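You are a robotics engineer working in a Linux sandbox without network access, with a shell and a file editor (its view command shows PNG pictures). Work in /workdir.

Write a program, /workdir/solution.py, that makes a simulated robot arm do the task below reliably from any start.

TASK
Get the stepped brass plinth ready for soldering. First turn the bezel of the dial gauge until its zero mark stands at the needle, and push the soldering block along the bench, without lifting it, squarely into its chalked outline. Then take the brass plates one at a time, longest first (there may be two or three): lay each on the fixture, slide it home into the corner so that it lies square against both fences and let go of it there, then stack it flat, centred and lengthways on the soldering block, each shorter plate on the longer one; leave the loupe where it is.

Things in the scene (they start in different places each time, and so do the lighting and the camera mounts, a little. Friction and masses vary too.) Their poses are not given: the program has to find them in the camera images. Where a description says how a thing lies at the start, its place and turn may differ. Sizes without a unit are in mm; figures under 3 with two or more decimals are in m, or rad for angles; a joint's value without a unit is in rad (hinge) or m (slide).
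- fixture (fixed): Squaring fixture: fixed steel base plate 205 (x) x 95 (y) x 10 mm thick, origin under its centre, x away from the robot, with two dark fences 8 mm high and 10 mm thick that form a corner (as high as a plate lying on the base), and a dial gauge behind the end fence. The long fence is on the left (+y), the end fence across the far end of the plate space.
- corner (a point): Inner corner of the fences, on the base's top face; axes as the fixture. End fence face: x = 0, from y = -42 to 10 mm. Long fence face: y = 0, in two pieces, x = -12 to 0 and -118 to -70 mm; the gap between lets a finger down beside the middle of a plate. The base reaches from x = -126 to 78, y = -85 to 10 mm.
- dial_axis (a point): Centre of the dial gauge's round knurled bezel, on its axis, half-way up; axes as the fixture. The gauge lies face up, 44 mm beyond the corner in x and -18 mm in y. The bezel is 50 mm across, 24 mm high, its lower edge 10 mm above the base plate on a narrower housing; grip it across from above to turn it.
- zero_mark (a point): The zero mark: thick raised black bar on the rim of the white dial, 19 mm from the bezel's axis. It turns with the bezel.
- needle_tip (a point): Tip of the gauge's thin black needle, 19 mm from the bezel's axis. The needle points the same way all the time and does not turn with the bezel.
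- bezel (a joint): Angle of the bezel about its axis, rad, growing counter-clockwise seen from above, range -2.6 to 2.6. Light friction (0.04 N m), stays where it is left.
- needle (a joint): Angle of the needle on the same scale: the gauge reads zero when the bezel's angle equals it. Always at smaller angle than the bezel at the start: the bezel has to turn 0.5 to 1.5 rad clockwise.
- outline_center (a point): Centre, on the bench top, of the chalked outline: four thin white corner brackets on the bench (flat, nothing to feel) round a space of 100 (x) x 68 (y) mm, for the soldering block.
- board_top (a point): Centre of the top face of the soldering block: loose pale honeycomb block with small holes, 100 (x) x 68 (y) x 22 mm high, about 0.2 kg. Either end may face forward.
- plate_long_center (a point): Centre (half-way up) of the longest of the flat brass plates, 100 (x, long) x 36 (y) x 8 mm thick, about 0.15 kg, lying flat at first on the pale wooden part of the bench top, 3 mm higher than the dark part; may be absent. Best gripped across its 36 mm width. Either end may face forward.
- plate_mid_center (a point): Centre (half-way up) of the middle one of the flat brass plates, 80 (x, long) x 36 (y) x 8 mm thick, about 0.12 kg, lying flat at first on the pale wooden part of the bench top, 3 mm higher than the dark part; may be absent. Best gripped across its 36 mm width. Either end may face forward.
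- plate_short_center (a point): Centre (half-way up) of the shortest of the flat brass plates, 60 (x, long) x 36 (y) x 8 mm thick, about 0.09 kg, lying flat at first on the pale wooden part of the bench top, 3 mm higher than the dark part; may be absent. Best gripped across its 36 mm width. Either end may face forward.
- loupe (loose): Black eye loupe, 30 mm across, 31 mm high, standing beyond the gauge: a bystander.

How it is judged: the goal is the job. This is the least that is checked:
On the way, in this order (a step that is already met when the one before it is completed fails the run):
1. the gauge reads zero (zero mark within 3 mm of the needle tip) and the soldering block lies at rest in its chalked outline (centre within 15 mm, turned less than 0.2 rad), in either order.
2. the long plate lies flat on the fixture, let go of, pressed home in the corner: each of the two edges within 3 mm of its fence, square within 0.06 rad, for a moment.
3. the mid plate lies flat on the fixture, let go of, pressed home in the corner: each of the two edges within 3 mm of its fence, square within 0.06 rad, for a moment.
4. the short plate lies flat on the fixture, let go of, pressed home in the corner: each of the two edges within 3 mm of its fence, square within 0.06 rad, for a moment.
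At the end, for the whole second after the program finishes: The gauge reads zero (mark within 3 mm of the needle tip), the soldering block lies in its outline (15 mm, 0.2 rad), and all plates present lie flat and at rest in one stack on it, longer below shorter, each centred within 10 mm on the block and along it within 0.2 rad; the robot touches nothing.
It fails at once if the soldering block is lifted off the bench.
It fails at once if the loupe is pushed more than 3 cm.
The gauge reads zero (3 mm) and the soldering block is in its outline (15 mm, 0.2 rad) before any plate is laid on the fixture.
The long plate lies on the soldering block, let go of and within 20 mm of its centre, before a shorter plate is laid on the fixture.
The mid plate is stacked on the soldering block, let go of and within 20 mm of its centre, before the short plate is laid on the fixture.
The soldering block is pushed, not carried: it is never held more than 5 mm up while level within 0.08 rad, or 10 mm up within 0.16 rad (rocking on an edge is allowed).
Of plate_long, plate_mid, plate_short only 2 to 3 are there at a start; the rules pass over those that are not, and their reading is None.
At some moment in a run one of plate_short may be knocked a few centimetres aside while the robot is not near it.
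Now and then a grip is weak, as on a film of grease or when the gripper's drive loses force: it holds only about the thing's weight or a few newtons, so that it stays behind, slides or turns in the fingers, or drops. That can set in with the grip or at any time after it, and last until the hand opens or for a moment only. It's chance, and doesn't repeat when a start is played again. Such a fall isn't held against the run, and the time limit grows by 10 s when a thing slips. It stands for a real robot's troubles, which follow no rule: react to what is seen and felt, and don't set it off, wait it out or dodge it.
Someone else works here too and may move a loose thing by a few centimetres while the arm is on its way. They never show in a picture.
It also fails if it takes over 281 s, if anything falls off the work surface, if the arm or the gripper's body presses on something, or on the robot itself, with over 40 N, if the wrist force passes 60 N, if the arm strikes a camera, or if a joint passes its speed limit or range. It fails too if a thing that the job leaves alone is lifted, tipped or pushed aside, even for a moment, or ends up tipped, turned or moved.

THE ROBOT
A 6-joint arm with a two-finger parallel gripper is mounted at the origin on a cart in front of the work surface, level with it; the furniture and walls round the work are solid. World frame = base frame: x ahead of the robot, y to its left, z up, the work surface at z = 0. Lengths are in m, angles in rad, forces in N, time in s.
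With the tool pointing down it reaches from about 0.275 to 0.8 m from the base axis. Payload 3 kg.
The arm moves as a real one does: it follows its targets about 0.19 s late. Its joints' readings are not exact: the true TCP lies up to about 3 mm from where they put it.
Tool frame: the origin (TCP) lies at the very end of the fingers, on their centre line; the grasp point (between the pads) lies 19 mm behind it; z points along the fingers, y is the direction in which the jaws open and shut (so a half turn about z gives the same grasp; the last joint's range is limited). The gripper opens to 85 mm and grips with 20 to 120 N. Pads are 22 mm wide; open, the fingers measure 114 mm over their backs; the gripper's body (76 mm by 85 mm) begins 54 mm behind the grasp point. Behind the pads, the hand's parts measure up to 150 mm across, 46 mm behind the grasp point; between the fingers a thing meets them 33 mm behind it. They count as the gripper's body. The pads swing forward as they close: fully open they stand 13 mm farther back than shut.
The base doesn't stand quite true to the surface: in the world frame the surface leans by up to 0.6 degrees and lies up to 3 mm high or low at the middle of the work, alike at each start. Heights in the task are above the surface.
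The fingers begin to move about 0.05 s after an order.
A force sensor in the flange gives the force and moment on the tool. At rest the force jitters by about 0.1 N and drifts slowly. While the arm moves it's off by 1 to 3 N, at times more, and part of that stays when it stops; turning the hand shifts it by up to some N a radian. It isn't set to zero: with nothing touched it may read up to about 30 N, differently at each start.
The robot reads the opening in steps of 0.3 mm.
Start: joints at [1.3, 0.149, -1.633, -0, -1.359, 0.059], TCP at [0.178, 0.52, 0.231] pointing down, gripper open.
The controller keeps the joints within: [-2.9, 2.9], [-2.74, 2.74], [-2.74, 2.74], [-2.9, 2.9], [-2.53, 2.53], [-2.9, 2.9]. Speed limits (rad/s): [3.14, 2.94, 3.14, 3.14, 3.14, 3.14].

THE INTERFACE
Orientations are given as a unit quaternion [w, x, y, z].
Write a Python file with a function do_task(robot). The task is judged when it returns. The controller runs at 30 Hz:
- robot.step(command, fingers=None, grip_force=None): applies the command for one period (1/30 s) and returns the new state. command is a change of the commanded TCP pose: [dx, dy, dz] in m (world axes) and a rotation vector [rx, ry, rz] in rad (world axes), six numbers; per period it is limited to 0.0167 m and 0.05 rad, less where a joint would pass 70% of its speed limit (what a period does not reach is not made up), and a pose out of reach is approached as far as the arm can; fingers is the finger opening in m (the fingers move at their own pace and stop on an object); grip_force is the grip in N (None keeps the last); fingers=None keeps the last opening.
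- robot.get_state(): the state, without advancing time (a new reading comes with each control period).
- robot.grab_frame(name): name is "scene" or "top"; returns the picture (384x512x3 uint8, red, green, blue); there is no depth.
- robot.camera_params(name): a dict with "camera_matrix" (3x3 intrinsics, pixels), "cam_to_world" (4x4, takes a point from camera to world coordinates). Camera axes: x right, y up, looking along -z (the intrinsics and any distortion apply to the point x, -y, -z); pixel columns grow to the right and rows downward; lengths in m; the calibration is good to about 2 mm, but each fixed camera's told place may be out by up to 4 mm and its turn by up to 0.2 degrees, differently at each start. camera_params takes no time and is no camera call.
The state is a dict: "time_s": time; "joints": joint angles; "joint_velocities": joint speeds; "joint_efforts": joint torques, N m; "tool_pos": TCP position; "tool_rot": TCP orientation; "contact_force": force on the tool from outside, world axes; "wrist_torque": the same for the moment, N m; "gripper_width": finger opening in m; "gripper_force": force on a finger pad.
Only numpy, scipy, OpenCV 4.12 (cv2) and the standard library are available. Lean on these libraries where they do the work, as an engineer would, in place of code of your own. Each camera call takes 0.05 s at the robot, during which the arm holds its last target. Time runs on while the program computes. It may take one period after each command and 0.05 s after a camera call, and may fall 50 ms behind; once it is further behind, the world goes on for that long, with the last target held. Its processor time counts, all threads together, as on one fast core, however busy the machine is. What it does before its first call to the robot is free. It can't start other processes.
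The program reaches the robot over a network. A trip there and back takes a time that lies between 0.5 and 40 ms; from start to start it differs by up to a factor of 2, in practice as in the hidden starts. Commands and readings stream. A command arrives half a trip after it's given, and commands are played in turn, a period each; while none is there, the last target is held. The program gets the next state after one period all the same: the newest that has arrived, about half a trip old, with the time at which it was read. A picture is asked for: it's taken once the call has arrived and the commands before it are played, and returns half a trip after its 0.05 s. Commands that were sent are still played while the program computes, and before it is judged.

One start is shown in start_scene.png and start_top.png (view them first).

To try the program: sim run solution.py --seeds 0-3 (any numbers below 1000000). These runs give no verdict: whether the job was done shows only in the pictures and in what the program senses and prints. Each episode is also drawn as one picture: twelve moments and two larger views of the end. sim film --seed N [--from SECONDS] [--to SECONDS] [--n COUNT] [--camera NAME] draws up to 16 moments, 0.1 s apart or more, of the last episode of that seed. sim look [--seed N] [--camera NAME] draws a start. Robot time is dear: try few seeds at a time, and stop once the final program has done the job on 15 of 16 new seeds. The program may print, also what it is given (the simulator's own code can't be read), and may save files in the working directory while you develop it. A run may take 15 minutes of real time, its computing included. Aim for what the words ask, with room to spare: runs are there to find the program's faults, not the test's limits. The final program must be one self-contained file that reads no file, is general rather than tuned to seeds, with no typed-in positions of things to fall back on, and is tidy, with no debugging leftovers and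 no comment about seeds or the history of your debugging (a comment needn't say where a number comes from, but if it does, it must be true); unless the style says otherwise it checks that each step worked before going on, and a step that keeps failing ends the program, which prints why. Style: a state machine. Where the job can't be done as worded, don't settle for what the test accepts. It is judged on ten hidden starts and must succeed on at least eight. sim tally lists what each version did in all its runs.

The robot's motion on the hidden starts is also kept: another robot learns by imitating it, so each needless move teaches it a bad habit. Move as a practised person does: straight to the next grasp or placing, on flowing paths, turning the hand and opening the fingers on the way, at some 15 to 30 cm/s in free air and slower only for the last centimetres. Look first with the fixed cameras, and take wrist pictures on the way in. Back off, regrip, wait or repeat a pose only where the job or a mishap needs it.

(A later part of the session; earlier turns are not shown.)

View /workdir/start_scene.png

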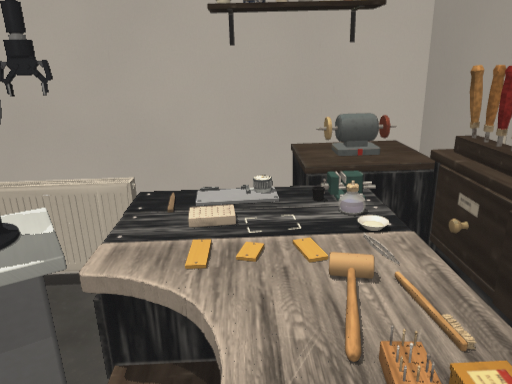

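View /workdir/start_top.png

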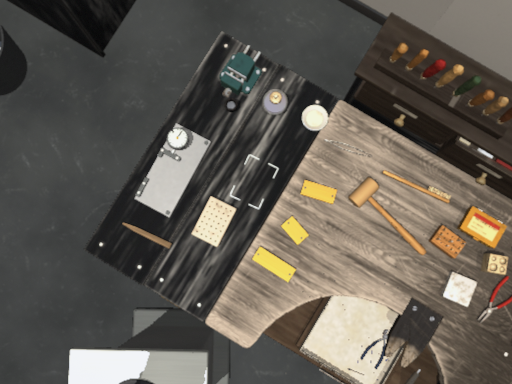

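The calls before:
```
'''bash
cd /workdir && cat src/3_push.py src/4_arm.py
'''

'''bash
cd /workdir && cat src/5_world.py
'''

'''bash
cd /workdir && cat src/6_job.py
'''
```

```text
# ---------------------------------------------------------------- planning the pushes
# Two spread fingertips against one face steer the block like a trolley: it follows any arc
# whose friction load the fingers can supply without slipping or losing a contact.

PUSH_FRICTION = 0.4
FACE_YAW = np.arange(4) * np.pi / 2                     # push direction in the block's frame
FACE_DEPTH = np.array(BLOCK_SIZE[:2] * 2) / 2           # from the centre back to that face
FACE_OPENING = np.array([0.042, 0.066] * 2)
PAD_THICK = 0.007
NEW_STROKE_COST = 0.2                                   # in metres of pushing
BLOCK_RIM = np.array([p for p in lattice(*BLOCK_SIZE[:2], 0.012)
                      if Box(BLOCK_SIZE, np.zeros(3)).distance(p) > -1e-6])


def finger_points(opening):
    """The footprint of both fingers in the hand's frame."""
    finger = lattice(PAD_WIDTH, FINGER_THICK, 0.012) + [0, (opening + FINGER_THICK) / 2]
    return np.vstack([finger, -finger])


def follow_arc(pose, twist):
    """Pose after a steady motion (dx, dy, turn) given in the pose's own frame."""
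    turn = twist[..., 2]
    chord = turned(twist[..., :2], turn / 2) * np.sinc(turn / (2 * np.pi))[..., None]
    return extend(to_world(pose, chord), pose[..., 2] + turn)


def arc_between(start, end):
    turn = end[..., 2] - start[..., 2]
    chord = turned(to_local(start, end[..., :2]), -turn / 2)
    return extend(chord / np.sinc(turn / (2 * np.pi))[..., None], turn)


def push_demand(twist):
    """The best face to push on for each arc, and the share of the fingers' hold it needs."""
    feet = SIGNS * BLOCK_SIZE[:2] / 2
    swing = turned(feet, np.pi / 2)
    slip = twist[:, None, :2] + twist[:, None, 2:] * swing
    slip /= np.linalg.norm(slip, axis=-1, keepdims=True) + 1e-9
    moment = (slip * swing).sum((1, 2))[:, None]
    ahead, aside = np.moveaxis(turned(slip.sum(1)[:, None], -FACE_YAW), -1, 0)
    lever = 0.8 * (FACE_OPENING / 2 + PAD_THICK)
    need = np.maximum(np.abs(aside) / PUSH_FRICTION, np.abs(FACE_DEPTH * aside + moment) / lever)
    demand = np.where(ahead > 0.1, need / np.maximum(ahead, 0.1), np.inf)
    return demand.argmin(1), demand.min(1)


def pusher_pose(block_pose, face, gap=0.0):
    yaw = block_pose[..., 2] + FACE_YAW[face]
    back = np.asarray(FACE_DEPTH[face] + PAD_WIDTH / 2 + gap)
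    return extend(block_pose[..., :2] - heading(yaw) * back[..., None], yaw)


def arc_library():
    arcs = np.array([extend(turned([length, length * drift], yaw), turn)
                     for yaw, length, drift, turn in product(
                         FACE_YAW, (0.015, 0.03, 0.05, 0.075, 0.11), (-0.25, 0, 0.25),
                         (-1.0, -0.7, -0.45, -0.25, -0.1, 0, 0.1, 0.25, 0.45, 0.7, 1.0))])
    return arcs[push_demand(arcs)[1] < 0.85]


ARCS = arc_library()
RUN_UP = 0.009          # gap behind the block at which the fingers come down


@dataclass
class Stroke:
    """One unbroken push: the face pushed on and the block's poses along the way."""
    face: int
    poses: np.ndarray


class PushPlanner:
    """Finds the cheapest chain of up to three arcs that brings the block to its goal."""

    def __init__(self, start, goal, block_room, finger_room):
        self.start, self.block_room, self.finger_room = start, block_room, finger_room
        turn = wrap(goal[2] - start[2], np.pi)
        turns = [turn] + [turn - np.copysign(np.pi, turn)] * int(abs(turn) > 1.0)
        self.goals = extend(np.tile(goal[:2], (len(turns), 1)), start[2] + np.array(turns))
        tightest = block_room(to_world(np.array([start, goal])[:, None], BLOCK_RIM)).min()
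        self.least_room = min(0.004, tightest - 0.001)

    def plan(self):
        """The strokes to make, or None if there is no way."""
        best_cost, best = np.inf, None
        for chains in (self.one_arc, self.two_arcs, self.three_arcs):
            cost, chain = self.cheapest(chains(), best_cost)
            if chain is not None:
                best_cost, best = cost, self.strokes(chain)
            if best and chains != self.one_arc and (len(best) == 1 or best_cost < 0.4):
                break
        return best

    def one_arc(self):
        slack = np.array(list(product((-0.002, 0, 0.002), (-0.002, 0, 0.002), (-0.025, 0, 0.025))))
        goals = follow_arc(self.goals[:, None], slack).reshape(-1, 3)
        return np.stack(np.broadcast_arrays(self.start, goals), 1)

    def last_arcs(self):
        goals = np.repeat(self.goals, len(ARCS), 0)
        vias = follow_arc(goals, -np.tile(ARCS, (len(self.goals), 1)))
        return np.stack([vias, goals], 1)[self.is_free(vias, goals)]

    def two_arcs(self):
        return np.insert(self.last_arcs(), 0, self.start, axis=1)

    def three_arcs(self):
        vias = follow_arc(self.start, ARCS)
        vias = vias[self.is_free(np.broadcast_to(self.start, vias.shape), vias)]
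        chains = self.two_arcs()
        pairs = np.random.default_rng(0).permutation(len(vias) * len(chains))[:25000]
        first, last = np.divmod(pairs, max(len(chains), 1))
        return np.insert(chains[last], 1, vias[first], axis=1)

    def cheapest(self, chains, limit):
        twists = arc_between(chains[:, :-1], chains[:, 1:])
        face, demand = (a.reshape(twists.shape[:2]) for a in push_demand(twists.reshape(-1, 3)))
        length = np.linalg.norm(twists * [1, 1, 0.06], axis=-1)
        miss = np.linalg.norm((chains[:, -1:] - self.goals) * [1, 1, 0.08], axis=-1).min(1)
        new_stroke = np.diff(face, axis=1, prepend=face[:, :1]) != 0
        # Later strokes keep some hold in reserve to make up for the errors of earlier ones.
        allowed = np.where(new_stroke.cumsum(1) > 0, 0.7, 1.0)
        cost = ((length + (0.5 * length + 0.01) * demand ** 2 + 0.005).sum(1)
                + NEW_STROKE_COST * new_stroke.sum(1) + 20 * miss)
        order = np.flatnonzero((demand < allowed).all(1) & (cost < limit))
        order = order[np.argsort(cost[order])][:3000]
        for batch in np.split(order, [20, 200, 1000]):
            starts, ends = chains[batch, :-1], chains[batch, 1:]
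            free = self.is_free(starts.reshape(-1, 3), ends.reshape(-1, 3))
            batch = batch[free.reshape(starts.shape[:2]).all(1)]
            if len(batch):
                return cost[batch[0]], chains[batch[0]]
        return np.inf, None

    def is_free(self, starts, ends):
        """Which arcs leave room for both the block and the fingers."""
        twists = arc_between(starts, ends)
        face = push_demand(twists)[0][:, None]
        share = np.linspace(0, 1, 9)
        poses = follow_arc(starts[:, None], twists[:, None] * share[:, None])
        hands = pusher_pose(poses, face, RUN_UP * (share == 0))
        fingers = np.array([finger_points(opening) for opening in FACE_OPENING])[face]
        return ((self.block_room(to_world(poses[:, :, None], BLOCK_RIM)) > self.least_room).all((1, 2))
                & (self.finger_room(to_world(hands[:, :, None], fingers)) > 0.004).all((1, 2)))

    @staticmethod
    def strokes(chain):
        twists = arc_between(chain[:-1], chain[1:])
        strokes = []
        for start, twist, face in zip(chain, twists, push_demand(twists)[0]):
            count = int(np.linalg.norm(twist[:2]) / 0.001) + 2
            poses = follow_arc(start, twist * np.linspace(0, 1, count)[:, None])
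            if strokes and strokes[-1].face == face:
                strokes[-1].poses = np.vstack([strokes[-1].poses, poses[1:]])
            else:
                strokes.append(Stroke(face, poses))
        return strokes


# ---------------------------------------------------------------- the arm

TRAVEL_SPEED, PUSH_SPEED, TOUCH_SPEED = 0.28, 0.07, 0.006
TURN_SPEED, ACCELERATION = 1.35, 0.8
LAG_STEPS = 8           # periods until a command shows in the readings
TOUCH_FORCE, PRESS_FORCE, BUMP_FORCE = 4.0, 5.0, 30.0
FIRM_GRIP, LIGHT_GRIP = 40.0, 20.0
BREAKAWAY = 0.012       # extra shoulder angle that overcomes its friction when it reverses
PATH_METRIC = np.array([1, 1, 1, 0.06])


class Mishap(Exception):
    """A step went wrong in a way that a fresh look and another try may mend."""


class Slip(Mishap):
    """The fingers have lost what they held."""


def tip_setback(opening):
    """How far the fingertips stand behind the TCP: they swing on links 57 mm long."""
    link, shut = 0.0572, -0.0059
    return np.sqrt(link ** 2 - shut ** 2) - np.sqrt(link ** 2 - (shut + opening / 2) ** 2)


def arch(start, end, height, straight, slant):
    """Up, across at the height and down, with rounded corners and a straight last stretch.

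    The way down leans by the slant: its sideways offset per unit of height.
    """
    up, down = np.array([0, 0, 1, 0]), np.r_[slant, 1, 0]
    climb, drop = max(height - start[2], 0), max(height - end[2], 0)
    over = start + up * climb, end + down * drop
    across = over[1] - over[0]
    cut = across * min(0.5, 0.06 / (np.linalg.norm(across * PATH_METRIC) + 1e-9))
    rise, fall = start + up * min(climb, 0.012), end + down * min(drop, straight)
    t = np.linspace(0, 1, 25)[:, None]
    corners = [(1 - t) ** 2 * a + 2 * t * (1 - t) * b + t ** 2 * c
               for a, b, c in ((rise, over[0], over[0] + cut), (over[1] - cut, over[1], fall))]
    return np.vstack([*corners, end])


class Arm:
    """Moves the downward-pointing hand; its poses are (x, y, z, yaw) in the arm's frame."""

    def __init__(self, robot):
        self.robot = robot
        self.state = robot.get_state()
        self.target = self.pose
        self.idle = self.force      # what the sensor read when last in free air
        self.opening, self.squeeze = self.width, LIGHT_GRIP
        self.next_opening = None    # taken up on the way, once the fingers are in the clear
        self.held_width = None

    @property
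    def pose(self):
        axes = Rotation.from_quat(np.roll(self.state["tool_rot"], -1)).as_matrix()
        return np.r_[self.state["tool_pos"], np.arctan2(axes[1, 0], axes[0, 0])]

    @property
    def force(self):
        return np.array(self.state["contact_force"])

    @property
    def width(self):
        return self.state["gripper_width"]

    @property
    def carrying(self):
        return self.held_width is not None and self.width > self.held_width - 0.005

    def step(self, target):
        change = target - self.target
        self.state = self.robot.step([*change[:3], 0, 0, change[3]], self.opening, self.squeeze)
        self.target = np.array(target)

    def wait(self, steps):
        for _ in range(steps):
            self.step(self.target)

    def follow(self, path, speed=TRAVEL_SPEED, end_speed=0.0):
        """Move along a path as fast as its bends and the hand's turning allow."""
        path = np.vstack([self.target, path])
        run = np.r_[0, np.linalg.norm(np.diff(path, axis=0) * PATH_METRIC, axis=1).cumsum()]
        if run[-1] < 1e-4:
            return
        s, pitch = np.linspace(0, run[-1], int(run[-1] / 0.002) + 9, retstep=True)
        path = np.stack([np.interp(s, run, column) for column in path.T], 1)
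        tangent = np.gradient(path, pitch, axis=0)
        bend = np.linalg.norm(np.gradient(tangent[:, :3], pitch, axis=0), axis=1)
        squared = np.minimum(np.minimum(speed, TURN_SPEED / (np.abs(tangent[:, 3]) + 1e-9)) ** 2,
                             1.5 * ACCELERATION / (ndimage.uniform_filter1d(bend, 5) + 1e-9))
        if end_speed:       # it is about to touch something: brake early
            squared = np.minimum(squared, end_speed ** 2 + 0.6 * ACCELERATION * s[::-1])
        squared[[0, -1]] = 0, end_speed ** 2
        pace = np.sqrt((squared + 2 * ACCELERATION * np.abs(s - s[:, None])).min(1))
        times = np.r_[0, np.cumsum(2 * pitch / (pace[1:] + pace[:-1]))]
        ticks = np.linspace(0, times[-1], int(times[-1] / DT) + 2)[1:]
        targets = np.stack([np.interp(ticks, times, column) for column in path.T], 1)
        for tick, target in enumerate(targets, 1):
            if self.next_opening and tick == min(2 * LAG_STEPS, len(targets)):
                self.opening, self.next_opening = self.next_opening, None
            self.step(target)
            if tick > 1.5 * LAG_STEPS and np.linalg.norm(self.force - self.idle) > BUMP_FORCE:
                self.relax()
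                raise Mishap("the hand ran into something")
            if self.held_width and not self.carrying:
                raise Slip("the plate slipped out of the fingers")
        if len(targets) > 3 * LAG_STEPS:
            self.idle = self.force

    def relax(self, aside=0.0):
        """Bring the target back to where the hand is, so that it stops pressing."""
        here = np.r_[self.pose[:3] + aside, self.target[3]]
        count = int(np.linalg.norm(here - self.target) / 0.012) + 1
        for pose in np.linspace(self.target, here, count + 1)[1:]:
            self.step(pose)
        self.wait(2)

    def feel_down(self, travel, slant=(0, 0), speed=TOUCH_SPEED):
        """Creep down until something resists; returns where, or None."""
        count = int(abs(travel) * np.linalg.norm([*slant, 1]) ** 0.5 / (speed * DT)) + 1
        start, forces = self.target, [self.force]
        for tick in range(1, count + LAG_STEPS):
            self.step(start - np.r_[slant, 1, 0] * travel * min(tick / count, 1))
            forces.append(self.force)
            idle = np.median(forces[-30:], axis=0)
            # At first the arm is still braking from its last move, which disturbs the sensor.
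            if self.force[2] - idle[2] > TOUCH_FORCE * (2 if tick < LAG_STEPS else 1):
                self.idle = idle
                return np.r_[self.pose[:3], self.target[3]]
        return None

    def grip(self, squeeze):
        """Close the fingers gently until they stop; returns the width of what they hold."""
        self.squeeze, widths = squeeze, [self.width]
        while len(widths) < 6 or (widths[-3] - widths[-1] > 0.0004 and len(widths) < 40):
            self.opening = max(self.opening - 0.0025, 0)
            self.wait(1)
            widths.append(self.width)
        self.opening = 0.0
        return self.width

    def rise_and_close(self, contact, width, clearance):
        """From fingertips resting on a surface, close towards a width as fast as the hand rises.

        The tips swing forward as they close, so they would otherwise dig in.
        """
        openings = np.linspace(width, self.opening, 20)
        floor = contact[2] + tip_setback(self.opening)
        goal = np.r_[self.target[:2], floor - tip_setback(width) + clearance, self.target[3]]
        boost = BREAKAWAY * np.linalg.norm(goal[:2])
        for tick in range(6 * LAG_STEPS):
            if tick % (2 * LAG_STEPS) == 0 and tick and self.pose[2] < contact[2] + 0.0002:
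                boost = 1.5 * BREAKAWAY * np.linalg.norm(goal[:2])
            self.step(goal + [0, 0, min(boost, self.target[2] + 0.012 - goal[2]), 0])
            boost *= 0.8
            self.opening = np.interp(floor + clearance / 4 - self.pose[2],
                                     tip_setback(openings), openings)
            if self.opening < width + 0.002:
                self.step(goal)
                return
        raise Mishap("the fingertips did not come free of the surface")

    def press_home(self, home, axes):
        """Slide what is held against the end fence, then along it until the long fence stops it.

        Returns how far short of home the hand is along each axis, and which fences were felt.
        """
        level, lift, felt, side_gaps = self.pose[2], 0.0006, [False, False], [np.inf] * 3
        for _ in range(120):
            load = self.force - self.idle
            push, gap = -axes @ load[:2], axes @ (home - self.pose[:2])
            side_gaps.append(gap[1])
            stalled = side_gaps[-4] - gap[1] < 0.00015
            # A fence counts once it pushes back harder than rubbing alone could.
            felt[0] |= gap[0] < 0.004 and push[0] > 3 + 0.7 * max(push[1], load[2], 0)
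            felt[1] |= gap[1] < 0.0025 and push[1] > 5 + max(push[0], 0) and stalled
            if felt[1] or gap[1] < -0.004 or np.linalg.norm(push) > 1.2 * BUMP_FORCE:
                break
            if felt[0]:
                speed = [np.clip(1 - push[0] / PRESS_FORCE, -0.7, 0.5), 1 + ramp(gap[1], 0.002, 0.007)]
            elif gap[0] < -0.004:       # the fingers are sliding along the plate
                speed = [0, 1]
            else:
                speed = [1, 0.75 * (gap[1] > 0.003)]
            # Sliding under load would jam, so slow down and ease off.
            move = DT * TOUCH_SPEED * (1 - 0.8 * ramp(load[2], 15, 28)) * (speed @ axes)
            lift = lift + 3e-4 * DT * (load[2] - 10) if load[2] > 10 else 0.85 * lift
            self.step(np.r_[self.target[:2] + move, level - 0.0003 + lift, self.target[3]])
        self.relax(np.r_[-0.001 * axes.sum(0), level - 0.0006 - self.pose[2]])
        return gap, felt

    def grip_fixed(self, width, idle):
        """Close slowly on a fixed thing, centring on it if one finger meets it first."""
        jaws = np.r_[heading(self.target[3] + np.pi / 2), 0, 0]
        centred = False
        while self.opening > width - 0.001:
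            self.opening -= 0.001
            self.wait(1)
            load = (self.force - idle) @ jaws[:3]
            if abs(load) > 3.0 and self.width > width + 0.001 and not centred:
                centred, way = True, jaws * np.sign(load)
                goal = self.target + way * ((self.pose - self.target) @ way + (self.width - width) / 2)
                self.opening = self.width + 0.002
                for boost in 0.5 * BREAKAWAY * np.linalg.norm(goal[:2]) * 0.7 ** np.arange(LAG_STEPS):
                    self.step(goal + way * boost)
        return self.grip(LIGHT_GRIP)

    def twist(self, angle, idle):
        """Turn the hand about its axis, giving way to side loads on top of the idle force."""
        count = int(1.5 * abs(angle) / (TURN_SPEED * DT)) + 8
        for turn in np.diff(-np.cos(np.linspace(0, np.pi, count + 1))) * angle / 2:
            load = (self.force - idle)[:2]
            give = 1.5e-4 * DT * (load - np.clip(load, -3, 3))
            self.step(self.target + [*give, 0, turn])
        self.wait(LAG_STEPS)

    def release(self, opening):
        self.opening, self.held_width = opening, None
        for _ in range(20):
            self.wait(1)
            if self.width > opening - 0.004:
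                break

    def hulls(self, states):
        """Convex bodies that enclose the fingers, the hand and the forearm in all the states."""
        def block(x, y, z):
            return np.array(list(product(x, y, z)))

        parts = []
        for state in states:
            axes = Rotation.from_quat(np.roll(state["tool_rot"], -1)).as_matrix() * [1, -1, -1]
            gap, tip = state["gripper_width"] / 2, tip_setback(state["gripper_width"]) - 0.004
            pad = block((-0.015, 0.015), (gap - 0.003, gap + 0.018), (tip, 0.036))
            links = np.vstack([pad[1::2], block((-0.022, 0.022), (0.005, 0.075), (0.06, 0.1))])
            hand = [part * [1, side, 1] for part in (pad, links) for side in (1, -1)]
            hand.append(block((-0.043, 0.043), (-0.048, 0.048), (0.07, 0.33)))
            pitch = abs(state["joints"][4])
            tube = block([0], (0.0, 0.12), (0.28, 0.39))
            arm = [block((-0.05, 0.05), (-0.05, 0.115), (0.28, 0.39)),
                   np.vstack([tube, tube + 0.45 * np.array([-np.sin(pitch), 0, np.cos(pitch)])])]
            swing = Rotation.from_euler("z", state["joints"][0]).as_matrix()
            parts.append([body @ frame.T + state["tool_pos"]
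                          for bodies, frame in ((hand, axes), (arm, swing)) for body in bodies])
        return [np.vstack(bodies) for bodies in zip(*parts)]


class Estimate:
    """A few unknowns, refined by linear measurements (a Kalman filter without dynamics)."""

    def __init__(self, spreads):
        self.mean, self.covariance = np.zeros(len(spreads)), np.diag(np.square(spreads))

    def spread(self, row):
        return np.sqrt(row @ self.covariance @ row)

    def update(self, row, value, error):
        gain = self.covariance @ row / (self.spread(row) ** 2 + error ** 2)
        self.mean = self.mean + gain * (value - row @ self.mean)
        self.covariance = self.covariance - np.outer(gain, row @ self.covariance)
```

```text
# ---------------------------------------------------------------- what is known of the bench

GAUGE_TOLERANCE = 0.07
BLOCK_TOLERANCE = (0.007, 0.08)
SIDE_VIEW_ERROR = (0.005, 0.09)     # a smaller change is not taken for a move
JAW_SLACKS = (0.020, 0.012, 0.007)  # how much wider than a plate the jaws open, as room allows
CLUTTER_HEIGHT = 0.045              # assumed for the tools that lie about


@dataclass
class Grasp:
    pose: np.ndarray
    width: float
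    opening: float
    room: float     # between the open fingers and the nearest other thing


class World:
    """Where everything is believed to be, kept up to date from pictures."""

    def __init__(self, pictures, cameras):
        place, ahead = cameras["top"].place, cameras["top"].axes[:, 2]
        middle = (place - ahead * place[2] / ahead[2])[:2]
        top, scene = (View(pictures[name], cameras[name].balanced(pictures[name], middle))
                      for name in ("top", "scene"))
        fine, self.coarse = Grid(middle, 0.38), Grid(middle, 0.38, 0.003)
        self.fixture = find_fixture(top, fine)
        self.corner = extend(to_world(self.fixture.pose, CORNER), self.fixture.pose[2])
        self.dial = to_world(self.fixture.pose, DIAL)
        self.fittings = [Box((*size, height), extend(to_world(self.corner, centre), self.corner[2]))
                         for centre, size, height in (((0.005, -0.016), (0.010, 0.052), 0.018),
                                                      ((-0.006, 0.005), (0.012, 0.010), 0.018),
                                                      ((-0.094, 0.005), (0.048, 0.010), 0.018),
                                                      (DIAL - CORNER, (0.05, 0.05), DIAL_TOP))]
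        self.needle, mark = read_gauge(top, self.fixture)
        self.gauge_error, self.gauge_seen = wrap(mark - self.needle), True
        self.bench = Bench(top, self.fixture, fine)
        for view in (top, scene):
            self.bench.mark_ceramic(view)
        self.block = find_block(top, self.bench, self.coarse)
        self.plates = find_plates(top, self.bench, self.coarse)
        self.squared, self.stacked = set(), []
        self.bench.map_room(self.things())
        self.outline, self.chalk_seen = find_outline(top, self.bench, self.things())
        self.goal = self.block_goal()
        landmarks = [("ceramic", self.block)] + [("brass", p) for p in self.plates.values()]
        landmarks.append(("steel", mark_base(scene, self.fixture)))
        self.cameras = {"top": top.camera, "scene": register(scene, landmarks)}
        self.backdrops, self.tools = {}, {}
        for name, view in (("top", top), ("scene", scene)):
            for thing in self.things():
                view.blank(view.blue, thing.grown(0.002).corners())
                view.blank(view.yellow, thing.grown(0.002).corners())
            self.backdrops[name] = view.blue
            self.tools[name] = morph(morph(view.yellow > 0.2, cv2.MORPH_OPEN, 3), cv2.MORPH_DILATE, 3)

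    def view(self, name, picture, arm_hulls):
        view = View(picture, self.cameras[name], arm_hulls, self.tools[name])
        self.bench.mark_ceramic(view, self.backdrops[name])
        return view

    def things(self):
        return [self.fixture, self.block, *self.plates.values()]

    def waiting(self):
        """Names of the plates not yet stacked, longest first."""
        return [name for name in self.plates if name not in self.stacked]

    def other_plates(self, name):
        return [plate for other, plate in self.plates.items() if other != name]

    def stack_top(self):
        return self.block.top + PLATE_THICK * len(self.stacked)

    def gauge_is_zero(self):
        return abs(self.gauge_error) < GAUGE_TOLERANCE

    def block_is_home(self):
        # With plates on it the block is partly covered and its pose is read less exactly.
        tolerance = np.multiply(BLOCK_TOLERANCE, 1.5 if self.stacked else 1.0)
        return is_near(self.block.pose, self.goal, *tolerance)

    def home_of(self, name):
        """The plate as it lies when pressed into the fixture's corner."""
        size = self.plates[name].size
        centre = to_world(self.corner, -np.array(size[:2]) / 2)
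        return Box(size, extend(centre, self.corner[2]), self.fixture.top)

    def move_block(self, pose):
        """Note a new pose of the block; the stack rides along."""
        for name in self.stacked:
            plate = self.plates[name]
            centre = to_world(pose, to_local(self.block.pose, plate.pose[:2]))
            self.plates[name] = replace(
                plate, pose=extend(centre, plate.pose[2] + pose[2] - self.block.pose[2]))
        self.block = replace(self.block, pose=pose)

    # ---- keeping up with the pictures

    def track(self, views, material, box, others=(), settle=lambda box: box):
        """The box where the pictures show it, at or near its last place; None if they do not."""
        found = fit_box(views, material, box, rounds=2)
        score = agreement(views, material, found)
        if score < 0.75:
            moved = search_box(views, material, box.size, box.z, Grid(box.pose[:2], 0.12, 0.003), others)
            if moved is not None:
                moved = fit_box(views, material, settle(fit_box(views, material, settle(moved))))
                moved_score = agreement(views, material, moved)
                if moved_score > score + 0.05:
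                    found, score = moved, moved_score
        return found if score > 0.55 else None

    def see_block(self, views):
        block = self.track(views, "ceramic", self.block)
        if block is None:
            return False
        gain = agreement(views, "ceramic", block) - agreement(views, "ceramic", self.block)
        moved = gain > 0.25 and not is_near(block.pose, self.block.pose, *SIDE_VIEW_ERROR)
        if moved or len(views) > 1:
            turn = wrap(block.pose[2] - self.block.pose[2], np.pi)
            self.move_block(extend(block.pose[:2], self.block.pose[2] + turn))
        return True

    def see_plate(self, views, name):
        before = self.plates[name]
        settle = self.bench.rest if before.z < 1.5 * STEP_HEIGHT else lambda box: box
        plate = self.track(views, "brass", before, self.other_plates(name), settle)
        if plate is not None and not is_near(plate.pose, before.pose, *SIDE_VIEW_ERROR):
            self.plates[name] = plate
        return plate is not None

    def see_from_above(self, top):
        """Read the gauge and the chalk again, as far as they are in sight."""
        if top.sees(self.dial + lattice(0.05, 0.05, 0.01), DIAL_TOP):
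            mark = read_gauge(top, self.fixture, self.needle)[1]
            self.gauge_error, self.gauge_seen = wrap(mark - self.needle), True
        if self.chalk_seen < 0.2:
            outline, chalk = fit_outline(top, chalk_evidence(top, self.things()), self.outline)
            if chalk > 1.3 * self.chalk_seen:
                self.outline, self.chalk_seen = outline, chalk
                self.goal = self.block_goal()

    def see_all(self, views, but=None):
        """Follow whatever has moved; returns the names of the loose plates that were seen."""
        self.see_block(views)
        if views[0].camera is self.cameras["top"]:
            self.see_from_above(views[0])
        return [name for name in self.waiting() if name != but and self.see_plate(views, name)]

    def stack_looks_right(self, views):
        stack, loose = ([self.plates[n] for n in names] for names in (self.stacked, self.waiting()))
        return not stack or unexplained_brass(views, stack, loose) < 10

    def resurvey(self, views, suspect):
        """Find everything again after a mishap, the suspect plate first."""
        if not self.see_block(views):
            self.move_block(find_block(views[0], self.bench, self.coarse).pose)
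        self.see_from_above(views[0])
        if suspect:
            self.relocate(views, suspect)
        for name in self.waiting():
            if name != suspect and not self.see_plate(views, name):
                self.relocate(views, name)
        for name in self.stacked[::-1]:
            if not self.stack_looks_right(views):
                self.relocate(views, name)
        self.stacked = []
        for name in self.plates:
            if name not in self.squared or not self.is_stacked(name):
                break
            self.stacked.append(name)

    def relocate(self, views, name):
        """Find a plate that may lie anywhere, on anything, in pictures clear of the arm."""
        others, last = self.other_plates(name), self.plates[name]
        levels = [STEP_HEIGHT, self.fixture.top,
                  *(self.block.top + PLATE_THICK * np.arange(len(self.stacked) + 1))]
        guesses = [search_box(views[:1], "brass", last.size, z, self.coarse, others) for z in levels]
        guesses += [last.shifted(np.r_[heading(last.pose[2]) * slide, 0, 0, 0, 0])
                    for slide in (0, -0.008, 0.008, -0.016, 0.016)]
        fits = [fit_box(views, "brass", guess, spread, 8) for spread in (ON_SURFACE, ANY_POSE)
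                for guess in guesses if guess is not None]
        plate = max(fits, key=lambda fit: 40 * agreement(views, "brass", fit)
                    - unexplained_brass(views, [fit, *others], []) - 30 * np.hypot(*fit.slope))
        if unexplained_brass(views, [plate], others) > 120:
            raise Failure(f"the {name} plate is not to be found lying on a face")
        if np.hypot(*plate.slope) < 0.1:
            flat = [self.bench.rest(plate)] + [Box(plate.size, plate.pose, z) for z in levels[1:]]
            plate = next((box for box in flat if abs(box.z - plate.z) < 0.002), plate)
        self.plates[name] = plate

    def is_stacked(self, name):
        """Whether a plate lies flat, centred and lengthways on the block or on the stack so far."""
        plate = self.plates[name]
        return (is_near(plate.pose, self.block.pose, 0.006, 0.1)
                and abs(plate.z - self.stack_top()) < 0.004)

    # ---- room to move

    def room(self, xy, boxes):
        """Distance of points from the boxes and from whatever else lies on the bench."""
        gaps = [self.bench.grid.lookup(self.bench.clutter_gap, xy)]
        return np.min(gaps + [box.distance(xy) for box in boxes], axis=0)

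    def floor(self, xy, margin, but=None):
        """Height of the highest known surface within a margin of the points."""
        boxes = [self.fixture, self.block, *self.fittings, *self.other_plates(but)]
        tops = [box.top for box in boxes if box.distance(xy).min() < margin]
        return max(tops + [STEP_HEIGHT * (self.bench.past_step(xy).max() > -margin)])

    def skyline(self, start, end, carried):
        """Height of the tallest thing that the hand passes on a straight way."""
        way = np.linspace(start, end, 30)
        return max(self.floor(way, 0.065, carried), CLUTTER_HEIGHT * (self.room(way, []).min() < 0.065))

    def block_goal(self):
        """The outline, or a hair's breadth off it where the fixture stands on the chalk."""
        shifts = Grid((0, 0), 0.005, 0.001).xy.reshape(-1, 2)
        goals = self.outline + extend(shifts[np.argsort(np.linalg.norm(shifts, axis=1))], 0)
        free = self.room(to_world(goals[:, None], BLOCK_RIM), [self.fixture]).min(1) > 0.0015
        if not free.any():
            raise Failure("something that cannot be moved stands in the block's outline")
        return goals[free.argmax()]

    def grasp(self, name, anyhow=False, block=None):
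        """The best way to take a plate for squaring it, or else anyhow, just to move it."""
        plate = self.plates[name]
        length = plate.size[0]
        boxes = [self.fixture, block or self.block, *self.fittings, *self.other_plates(name)]
        boxes = [box for box in boxes if box.top > plate.z + 0.003]
        # Near the middle, and so that a finger meets the gap in the long fence.
        places = length / 2 + FENCE_GAP_X + np.linspace(-0.005, 0.013, 10)
        liked = np.clip(0, places[1], places[-3])
        if anyhow:
            places, liked = np.linspace(-0.025, 0.025, 11), 0.0
        ways = [(place, 0.0, PLATE_WIDTH) for place in places]
        if anyhow and length + JAW_SLACKS[0] < MAX_OPENING:
            ways.append((0.0, np.pi / 2, length))
        grasps, merits = [], []
        for (place, turn, width), slack in product(ways, JAW_SLACKS):
            yaw = self.hand_yaw(plate.pose[2] + turn)
            pose = extend(plate.pose[:2] + place * heading(yaw), yaw)
            room = self.room(to_world(pose, finger_points(width + slack)), boxes).min()
            grasps.append(Grasp(pose, width, width + slack, room))
            merits.append(8 * min(room, 0.004) + 0.5 * slack - abs(place - liked) - 0.01 * turn)
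        return grasps[np.argmax(merits)]

    def hand_yaw(self, yaw):
        """Of the two yaws that give the same grasp, the one nearer the fixture's."""
        return self.corner[2] + wrap(yaw - self.corner[2], np.pi)

    def plan_push(self, plates):
        """Strokes that bring the block home past the given plates, or None."""
        grid = Grid((self.block.pose[:2] + self.outline[:2]) / 2, 0.22, 0.004)
        plates = [self.plates[name] for name in plates]
        depth = -self.bench.past_step(grid.xy)
        # The bench is only trusted to reach as far as things are seen to lie on it.
        deepest = max(-self.bench.past_step(box.corners()[:, :2]).min() for box in self.things())
        on_dark = self.bench.grid.lookup(self.bench.dark.astype(np.float32), grid.xy - 0.02 * self.bench.normal)
        block_room = np.min([self.room(grid.xy, [self.fixture, *plates]), depth,
                             deepest + 0.01 - depth, on_dark - 0.5], axis=0)
        radius = np.linalg.norm(grid.xy, axis=-1)
        finger_room = np.min([self.room(grid.xy, [*self.fittings, *plates]),
                              self.fittings[-1].distance(grid.xy) - 0.01,
                              radius - REACH[0], REACH[1] - radius], axis=0)
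        return PushPlanner(self.block.pose, self.goal, lambda xy: grid.lookup(block_room, xy),
                           lambda xy: grid.lookup(finger_room, xy)).plan()

    def plate_in_the_way(self):
        """A plate to put aside before the next is taken: one astray on the block, or a crowded one."""
        first, *later = self.waiting()
        gaps = {name: self.plates[first].distance(self.plates[name].footprint()).min() for name in later}
        for name in later:
            if min(gaps[name], self.block.distance(self.plates[name].footprint()).min()) < -0.004:
                if self.plates[name].z > self.plates[first].z or gaps[name] > 0:
                    return name
        if self.grasp(first, first in self.squared).room > 0.001:
            return None
        crowd = [first] + [name for name in later if gaps[name] < 0.03]
        return max(crowd, key=lambda name: self.grasp(name, anyhow=True).room)

    def stroke_still_fits(self, stroke):
        """Whether the block is where a stroke starts and no plate has come into its way."""
        poses = stroke.poses[::5, None]
        swept = np.hstack([to_world(poses, BLOCK_RIM), to_world(
            pusher_pose(poses, stroke.face), finger_points(FACE_OPENING[stroke.face]))])
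        return (is_near(self.block.pose, stroke.poses[0], 0.004, 0.08)
                and all(self.plates[name].distance(swept).min() > 0 for name in self.waiting()))

    def plan_block(self):
        """A plate that must first be taken out of the block's way, or else the strokes."""
        goal = replace(self.block, pose=self.goal)
        for name in self.waiting():
            gap = goal.distance(self.plates[name].footprint()).min()
            if gap < 0.006 or (gap < 0.03 and
                               self.grasp(name, block=goal).room < 0.003 < self.grasp(name).room):
                return name, None
        strokes = self.plan_push(self.waiting())
        if strokes:
            return None, strokes
        strokes = self.plan_push([])
        if not strokes:
            raise Failure("there is no way to push the block into its outline")
        track = np.vstack([stroke.poses[:, :2] for stroke in strokes])
        return min(self.waiting(), key=lambda name: self.plates[name].distance(track).min()), None

    def parking_place(self, name):
        """The nearest place on bare pale wood with room for a plate and the fingers."""
        plate = self.plates[name]
        spots = self.coarse.xy[::4, ::4].reshape(-1, 2)
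        radius = np.linalg.norm(spots, axis=1)
        spots = spots[(self.bench.grid.lookup(self.bench.wood_room, spots) > 0.03)
                      & (radius > REACH[0]) & (radius < REACH[1] - 0.05)]
        yaw = self.hand_yaw(plate.pose[2])
        poses = np.vstack([extend(spots, a) for a in np.linspace(yaw, self.corner[2], 3)])
        shape = np.vstack([lattice(max(plate.size[0], 0.1), PLATE_WIDTH, 0.015),
                           finger_points(PLATE_WIDTH + JAW_SLACKS[0])])
        points = to_world(poses[:, None], shape)
        room = np.minimum(self.bench.grid.lookup(self.bench.wood_room, points),
                          self.room(points, self.other_plates(name)) - 0.015).min(1)
        if not np.any(room > 0):
            raise Failure(f"there is no room to put the {name} plate aside")
        effort = np.linalg.norm((poses - extend(plate.pose[:2], yaw)) * [1, 1, 0.03], axis=1)
        return Box(plate.size, poses[np.argmax(20 * np.minimum(room, 0.008) - effort)], STEP_HEIGHT)
```

```text
# ---------------------------------------------------------------- the state machine

HEADROOM = 0.022            # of the fingertips above whatever they pass
PUSH_HEIGHT = 0.0155        # above the fixture's base, below the block's top
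BEZEL_GRIP_HEIGHT = 0.027
TIP_CLEARANCE = 0.0018      # above what a plate lies on; gripping uses up half of it
LAY_OFFSET = np.array([-0.0045, -0.009])    # from home, where a plate lands on the fixture
LAY_SLANT = np.array([-0.7, -0.9])           # it glides in, already heading for the corner
LET_GO_SLACK = 0.012


class State(Enum):
    SURVEY = auto()
    CHOOSE = auto()
    TURN_BEZEL = auto()
    PUSH_BLOCK = auto()
    PICK_PLATE = auto()
    PARK_PLATE = auto()
    SQUARE_PLATE = auto()
    STACK_PLATE = auto()
    INSPECT = auto()
    REGRASP = auto()
    RECOVER = auto()
    DONE = auto()


MAX_VISITS = {State.TURN_BEZEL: 4, State.PUSH_BLOCK: 10, State.PICK_PLATE: 6, State.INSPECT: 4,
              State.RECOVER: 5}


class Job:
    """Each state is the method of the same name; it returns the next state or raises Mishap."""

    def __init__(self, robot):
        self.robot, self.arm, self.world = robot, Arm(robot), None
        self.offset = Estimate([0.0035, 0.0035])        # from the bench frame to the arm's
        self.surface = Estimate([0.002, 0.006, 0.006])  # height and lean of the bench
        self.plate = None       # name of the plate being dealt with
        self.parking = False    # whether that plate is only being taken out of the block's way
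        self.stroke = None
        self.held_at = 0.0      # from the held plate's centre to the hand, along the plate
        self.hang = 0.0         # from the TCP down to the held plate's lowest point
        self.hang_error = 0.0

    def run(self):
        state, visits = State.SURVEY, Counter()
        while state is not State.DONE:
            visits[state, self.plate] += 1
            if visits[state, self.plate] > MAX_VISITS.get(state, np.inf):
                raise Failure(f"{state.name} keeps failing")
            try:
                state = getattr(self, state.name.lower())()
            except Mishap as mishap:
                print(f"{state.name}: {mishap}")
                state = State.REGRASP if isinstance(mishap, Slip) else State.RECOVER

    # ---- states

    def survey(self):
        names = ("top", "scene")
        self.world = World({n: self.robot.grab_frame(n) for n in names},
                           {n: Camera.from_params(self.robot.camera_params(n)) for n in names})
        return State.CHOOSE

    def choose(self):
        world = self.world
        self.plate, self.parking = None, False
        if not world.gauge_is_zero():
            return State.TURN_BEZEL
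        if not world.block_is_home():
            self.plate, strokes = world.plan_block()
            if strokes:
                self.stroke = strokes[0]
                return State.PUSH_BLOCK
            self.parking = True
            return State.PICK_PLATE
        if world.waiting():
            hindrance = world.plate_in_the_way()
            self.plate, self.parking = hindrance or world.waiting()[0], bool(hindrance)
            return State.PICK_PLATE
        return State.INSPECT

    def turn_bezel(self):
        world, arm = self.world, self.arm
        pose = extend(world.dial, world.corner[2] + world.gauge_error / 2)
        self.travel(pose, DIAL_TOP + 0.014, BEZEL_WIDTH + 0.02, headroom=0.05, straight=0.02)
        before = arm.pose
        across, seen_off = sight_hand(*self.look("scene"), (before + arm.pose) / 2)
        if seen_off is not None and abs(seen_off) < 0.012:
            self.offset.update(across, -seen_off, 0.0008)
        arm.follow([self.hand(pose, BEZEL_GRIP_HEIGHT, BEZEL_WIDTH)], 0.08)
        arm.opening -= 0.004
        arm.wait(LAG_STEPS // 2)
        idle = arm.force
        if abs(arm.grip_fixed(BEZEL_WIDTH, idle) - BEZEL_WIDTH) > 0.004:
            raise Mishap("the fingers did not close on the bezel")
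        jaws = heading(pose[2] + np.pi / 2)
        self.offset.update(jaws, (arm.pose[:2] - world.dial) @ jaws, 0.0006)
        arm.twist(-world.gauge_error, idle)
        arm.release(BEZEL_WIDTH + 0.014)
        # The hand hides the dial; it is read as soon as the hand has moved off.
        world.gauge_error, world.gauge_seen = 0.0, False
        return State.CHOOSE

    def push_block(self):
        world, arm, stroke = self.world, self.arm, self.stroke
        opening = FACE_OPENING[stroke.face]
        track = np.vstack([pusher_pose(stroke.poses[0], stroke.face, RUN_UP),
                           pusher_pose(stroke.poses, stroke.face),
                           pusher_pose(stroke.poses[-1], stroke.face, 0.005)])
        track[:, 2] += self.half_turns(track)
        self.travel(track[0], world.stack_top() + 0.02, opening)
        self.review()
        if not world.gauge_is_zero() or not world.stroke_still_fits(stroke):
            return State.CHOOSE
        path = self.hand(track, PUSH_HEIGHT, opening)
        arm.follow(path[:1], 0.1)
        arm.follow(path[1:-1], PUSH_SPEED)
        arm.follow(path[-1:] + [0, 0, 0.005, 0], 0.04)
        world.move_block(stroke.poses[-1])
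        if not world.see_block(self.look("top", "scene")):
            raise Mishap("the block is not where it was pushed")
        return State.CHOOSE

    def pick_plate(self):
        world, arm, name = self.world, self.arm, self.plate
        anyhow = self.parking or name in world.squared
        plate, grasp = world.plates[name], world.grasp(name, anyhow)
        self.travel(grasp.pose, plate.top + 0.036, grasp.opening, headroom=0.03)
        if name not in self.review():
            raise Mishap(f"the {name} plate is not where it was")
        if not self.parking:
            if not world.gauge_seen:
                raise Mishap("the gauge has not been in sight since it was turned")
            if not (world.gauge_is_zero() and world.block_is_home()) or world.plate_in_the_way():
                return State.CHOOSE
        plate, grasp = world.plates[name], world.grasp(name, anyhow)
        if grasp.room < -0.001:
            raise Mishap(f"there is no room for the fingers beside the {name} plate")
        arm.opening = grasp.opening
        self.reach_down(grasp.pose, plate, grasp.width)
        self.take_hold(plate, grasp.width)
        if self.parking:
            return State.PARK_PLATE
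        return State.STACK_PLATE if name in world.squared else State.SQUARE_PLATE

    def park_plate(self):
        place = self.world.parking_place(self.plate)
        self.set_down(place)
        self.let_go(place)
        if not self.world.see_plate(self.look("scene"), self.plate):
            raise Mishap(f"the {self.plate} plate is not where it was put aside")
        return State.CHOOSE

    def square_plate(self):
        world, arm, name = self.world, self.arm, self.plate
        home = world.home_of(name)
        axes = heading(home.pose[2] + np.array([0, np.pi / 2]))
        self.set_down(home.shifted(np.r_[LAY_OFFSET @ axes, 0, 0, 0, 0]), LAY_SLANT @ axes)
        gaps, felt = arm.press_home(self.holding_pose(home.pose)[:2] + self.offset.mean, axes)
        self.let_go(home)
        views = self.look("top", "scene")
        world.see_all(views, name)
        # The side view judges the end gap well; the side gap is better known by feel.
        if not felt[1] or abs(lengthwise_error(views[-1], home)) > (0.003 if felt[0] else 0.0018):
            raise Mishap(f"the {name} plate is not home in the corner")
        self.offset.update(axes[1], self.offset.mean @ axes[1] - gaps[1], 0.0008)
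        arm.wait(4)
        world.squared.add(name)
        if arm.pose[2] > self.hand(home.pose, home.z + 2 * TIP_CLEARANCE, PLATE_WIDTH)[2]:
            self.reach_down(extend(arm.target[:2] - self.offset.mean, arm.target[3]), home)
        self.take_hold(home)
        return State.STACK_PLATE

    def stack_plate(self):
        world, name = self.world, self.plate
        level = world.stack_top()
        self.travel(self.holding_pose(world.block.pose), level + 0.022, PLATE_WIDTH)
        world.see_block(self.look("scene"))
        place = Box(world.plates[name].size, world.block.pose, level)
        off_level = self.set_down(place)
        self.let_go(place)
        world.stacked.append(name)
        if abs(off_level) > 0.003 or abs(lengthwise_error(*self.look("scene"), place)) > 0.005:
            raise Mishap(f"the {name} plate does not seem to lie right on the stack")
        return State.CHOOSE

    def inspect(self):
        world, arm = self.world, self.arm
        arm.follow([np.r_[arm.target[:2], max(arm.target[2], 0.12), arm.target[3]]])
        self.review()
        return State.DONE if world.gauge_is_zero() and world.block_is_home() else State.CHOOSE

    def regrasp(self):
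        """A plate that stayed behind is simply taken again; one that fell has to be looked for."""
        arm, plate = self.arm, self.world.plates[self.plate]
        carried = np.linalg.norm((arm.pose - self.hand(plate.pose, plate.z, arm.width))[:3])
        arm.opening, arm.held_width = arm.held_width + JAW_SLACKS[0], None
        return State.CHOOSE if carried < 0.03 else State.RECOVER

    def recover(self):
        """Put down what is held, stand clear of the cameras and find everything afresh."""
        world, arm = self.world, self.arm
        if arm.carrying:
            arm.feel_down(arm.target[2], speed=1.5 * TOUCH_SPEED)
            arm.relax()
        arm.release(max(arm.width + 0.01, arm.opening))
        lookout = world.corner + extend(turned([-0.16, 0.04], world.corner[2]), 0)
        lookout[:2] *= max(1, (REACH[0] + 0.02) / np.linalg.norm(lookout[:2]))
        self.travel(lookout, 0.09, PLATE_WIDTH + JAW_SLACKS[0], headroom=0.045)
        arm.wait(LAG_STEPS)
        world.resurvey(self.look("top", "scene"), self.plate)
        return State.CHOOSE

    # ---- looking

    def look(self, *names):
        views = []
        for name in names:
            before, picture = self.arm.state, self.robot.grab_frame(name)
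            self.arm.state = self.robot.get_state()
            views.append(self.world.view(name, picture, self.arm.hulls([before, self.arm.state])))
        return views

    def review(self):
        """A last look before the hand goes down; returns the names of the loose plates seen."""
        views = self.look("scene") if self.world.gauge_seen else self.look("top", "scene")
        seen = self.world.see_all(views)
        if not self.world.stack_looks_right(views):
            raise Mishap("the stack does not look right")
        return seen

    # ---- moving

    def surface_row(self, xy):
        return np.insert(xy - self.world.goal[:2], 0, 1, axis=-1)

    def hand(self, pose, height, opening):
        """Arm pose that puts the fingertips at a pose and height of the bench frame."""
        z = height + self.surface_row(pose[..., :2]) @ self.surface.mean - tip_setback(opening)
        return extend(extend(pose[..., :2] + self.offset.mean, z), pose[..., 2])

    def half_turns(self, track):
        """The half turns that bring a track's yaw nearest the hand's, within the wrist's range."""
        turns = np.arange(-4, 5) * np.pi
        wrist = track[:, 2] + turns[:, None] - np.arctan2(track[:, 1], track[:, 0])
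        effort = (np.abs(track[0, 2] + turns - self.arm.target[3])
                  + np.abs(track[-1, 2] + turns - self.world.corner[2]))
        return turns[np.argmin(effort + 100 * np.maximum(np.abs(wrist).max(1) - 2.6, 0))]

    def travel(self, pose, height, opening, headroom=HEADROOM, straight=0.0):
        if self.arm.held_width is None:
            self.arm.next_opening = opening
        self.swoop(self.hand(pose, height, opening), headroom, straight)

    def swoop(self, end, headroom=HEADROOM, straight=0.014, slant=(0, 0), end_speed=0.0):
        """Go to an arm pose: over whatever lies between if it is some way off, else directly."""
        start, over = self.arm.target, 0.0
        if np.linalg.norm((end - start)[[0, 1, 3]] * [1, 1, 0.05]) > 0.012 or any(slant):
            carried = self.plate if self.arm.carrying else None
            over = self.world.skyline(start[:2], end[:2], carried) + headroom
        over = max(over, end[2])
        self.arm.follow(arch(start, end, over, straight, slant), end_speed=end_speed)

    def touch_down(self, expected, above, below, slant=(0, 0)):
        """Come down quickly to just above an arm pose, then feel for contact."""
        self.swoop(expected + np.r_[slant, 1, 0] * above, slant=slant, end_speed=TOUCH_SPEED)
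        return self.arm.feel_down(above + below, slant)

    def reach_down(self, pose, plate, width=PLATE_WIDTH):
        """Lower the open fingers beside a plate until they can close just above its support."""
        arm, row = self.arm, self.surface_row(pose[:2])
        tips = to_world(pose, finger_points(arm.opening))
        high, low = (min(self.world.floor(tips, margin), plate.top) for margin in (0.004, -0.01))
        doubt = 2 * self.surface.spread(row) + 0.0008
        if plate.z > high + 0.004:      # perched on something narrow: there is no floor to feel
            contact = self.touch_down(self.hand(pose, plate.z + 0.003, width), 0.008, 0)
            if contact is not None:
                arm.relax()
                raise Mishap("the fingers could not get down beside the plate")
            return
        expected = self.hand(pose, high, arm.opening)
        contact = self.touch_down(expected, doubt, high - low + doubt + 0.003)
        if contact is None:
            raise Mishap("the fingers did not find the bench")
        self.surface.update(row, row @ self.surface.mean + contact[2] - expected[2] + (high - low) / 2,
                            0.0004 + (high - low) / 2)
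        arm.rise_and_close(contact, width, TIP_CLEARANCE)

    def take_hold(self, plate, width=PLATE_WIDTH):
        arm = self.arm
        if abs(arm.grip(FIRM_GRIP) - width) > 0.003:
            raise Mishap(f"the fingers did not close on the {self.plate} plate")
        arm.held_width = width
        row = self.surface_row(plate.pose[:2])
        self.held_at = (arm.pose[:2] - self.offset.mean - plate.pose[:2]) @ heading(arm.target[3])
        self.hang = arm.pose[2] - row @ self.surface.mean - plate.corners()[:, 2].min()
        past = self.world.bench.past_step(plate.corners()[:, :2])
        askew = any(plate.slope) or past.max() > -0.004 and past.mean() < 0.006
        self.hang_error = 0.0015 if askew else 0.0004

    def holding_pose(self, pose):
        """The hand's pose that brings the held plate to a pose."""
        by_its_ends = self.arm.held_width != PLATE_WIDTH
        yaw = self.world.hand_yaw(pose[2] + by_its_ends * np.pi / 2)
        return extend(pose[:2] + self.held_at * heading(yaw), yaw)

    def set_down(self, place, slant=(0, 0)):
        """Lower the held plate onto a place; returns how much higher than expected it landed."""
        row = self.surface_row(place.pose[:2])
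        expected = self.hand(self.holding_pose(place.pose), place.z + self.hang, 0.0)
        doubt = 2 * np.hypot(self.surface.spread(row), self.hang_error) + 0.0008
        contact = self.touch_down(expected, doubt, doubt + 0.003, slant)
        if contact is None:
            raise Mishap(f"the {self.plate} plate found nothing to lie on")
        self.arm.step(np.r_[self.arm.target[:2], contact[2:]])
        off_level = contact[2] - expected[2]
        if -1.5 * doubt < off_level < 0.8 * doubt:
            self.surface.update(row, row @ self.surface.mean + off_level, self.hang_error)
        return off_level

    def let_go(self, place):
        self.arm.release(self.arm.held_width + LET_GO_SLACK)
        self.world.plates[self.plate] = place


def do_task(robot):
    try:
        Job(robot).run()
    except Failure as failure:
        print(f"Stopped: {failure}.")
    else:
        print("The plinth is ready for soldering.")
```

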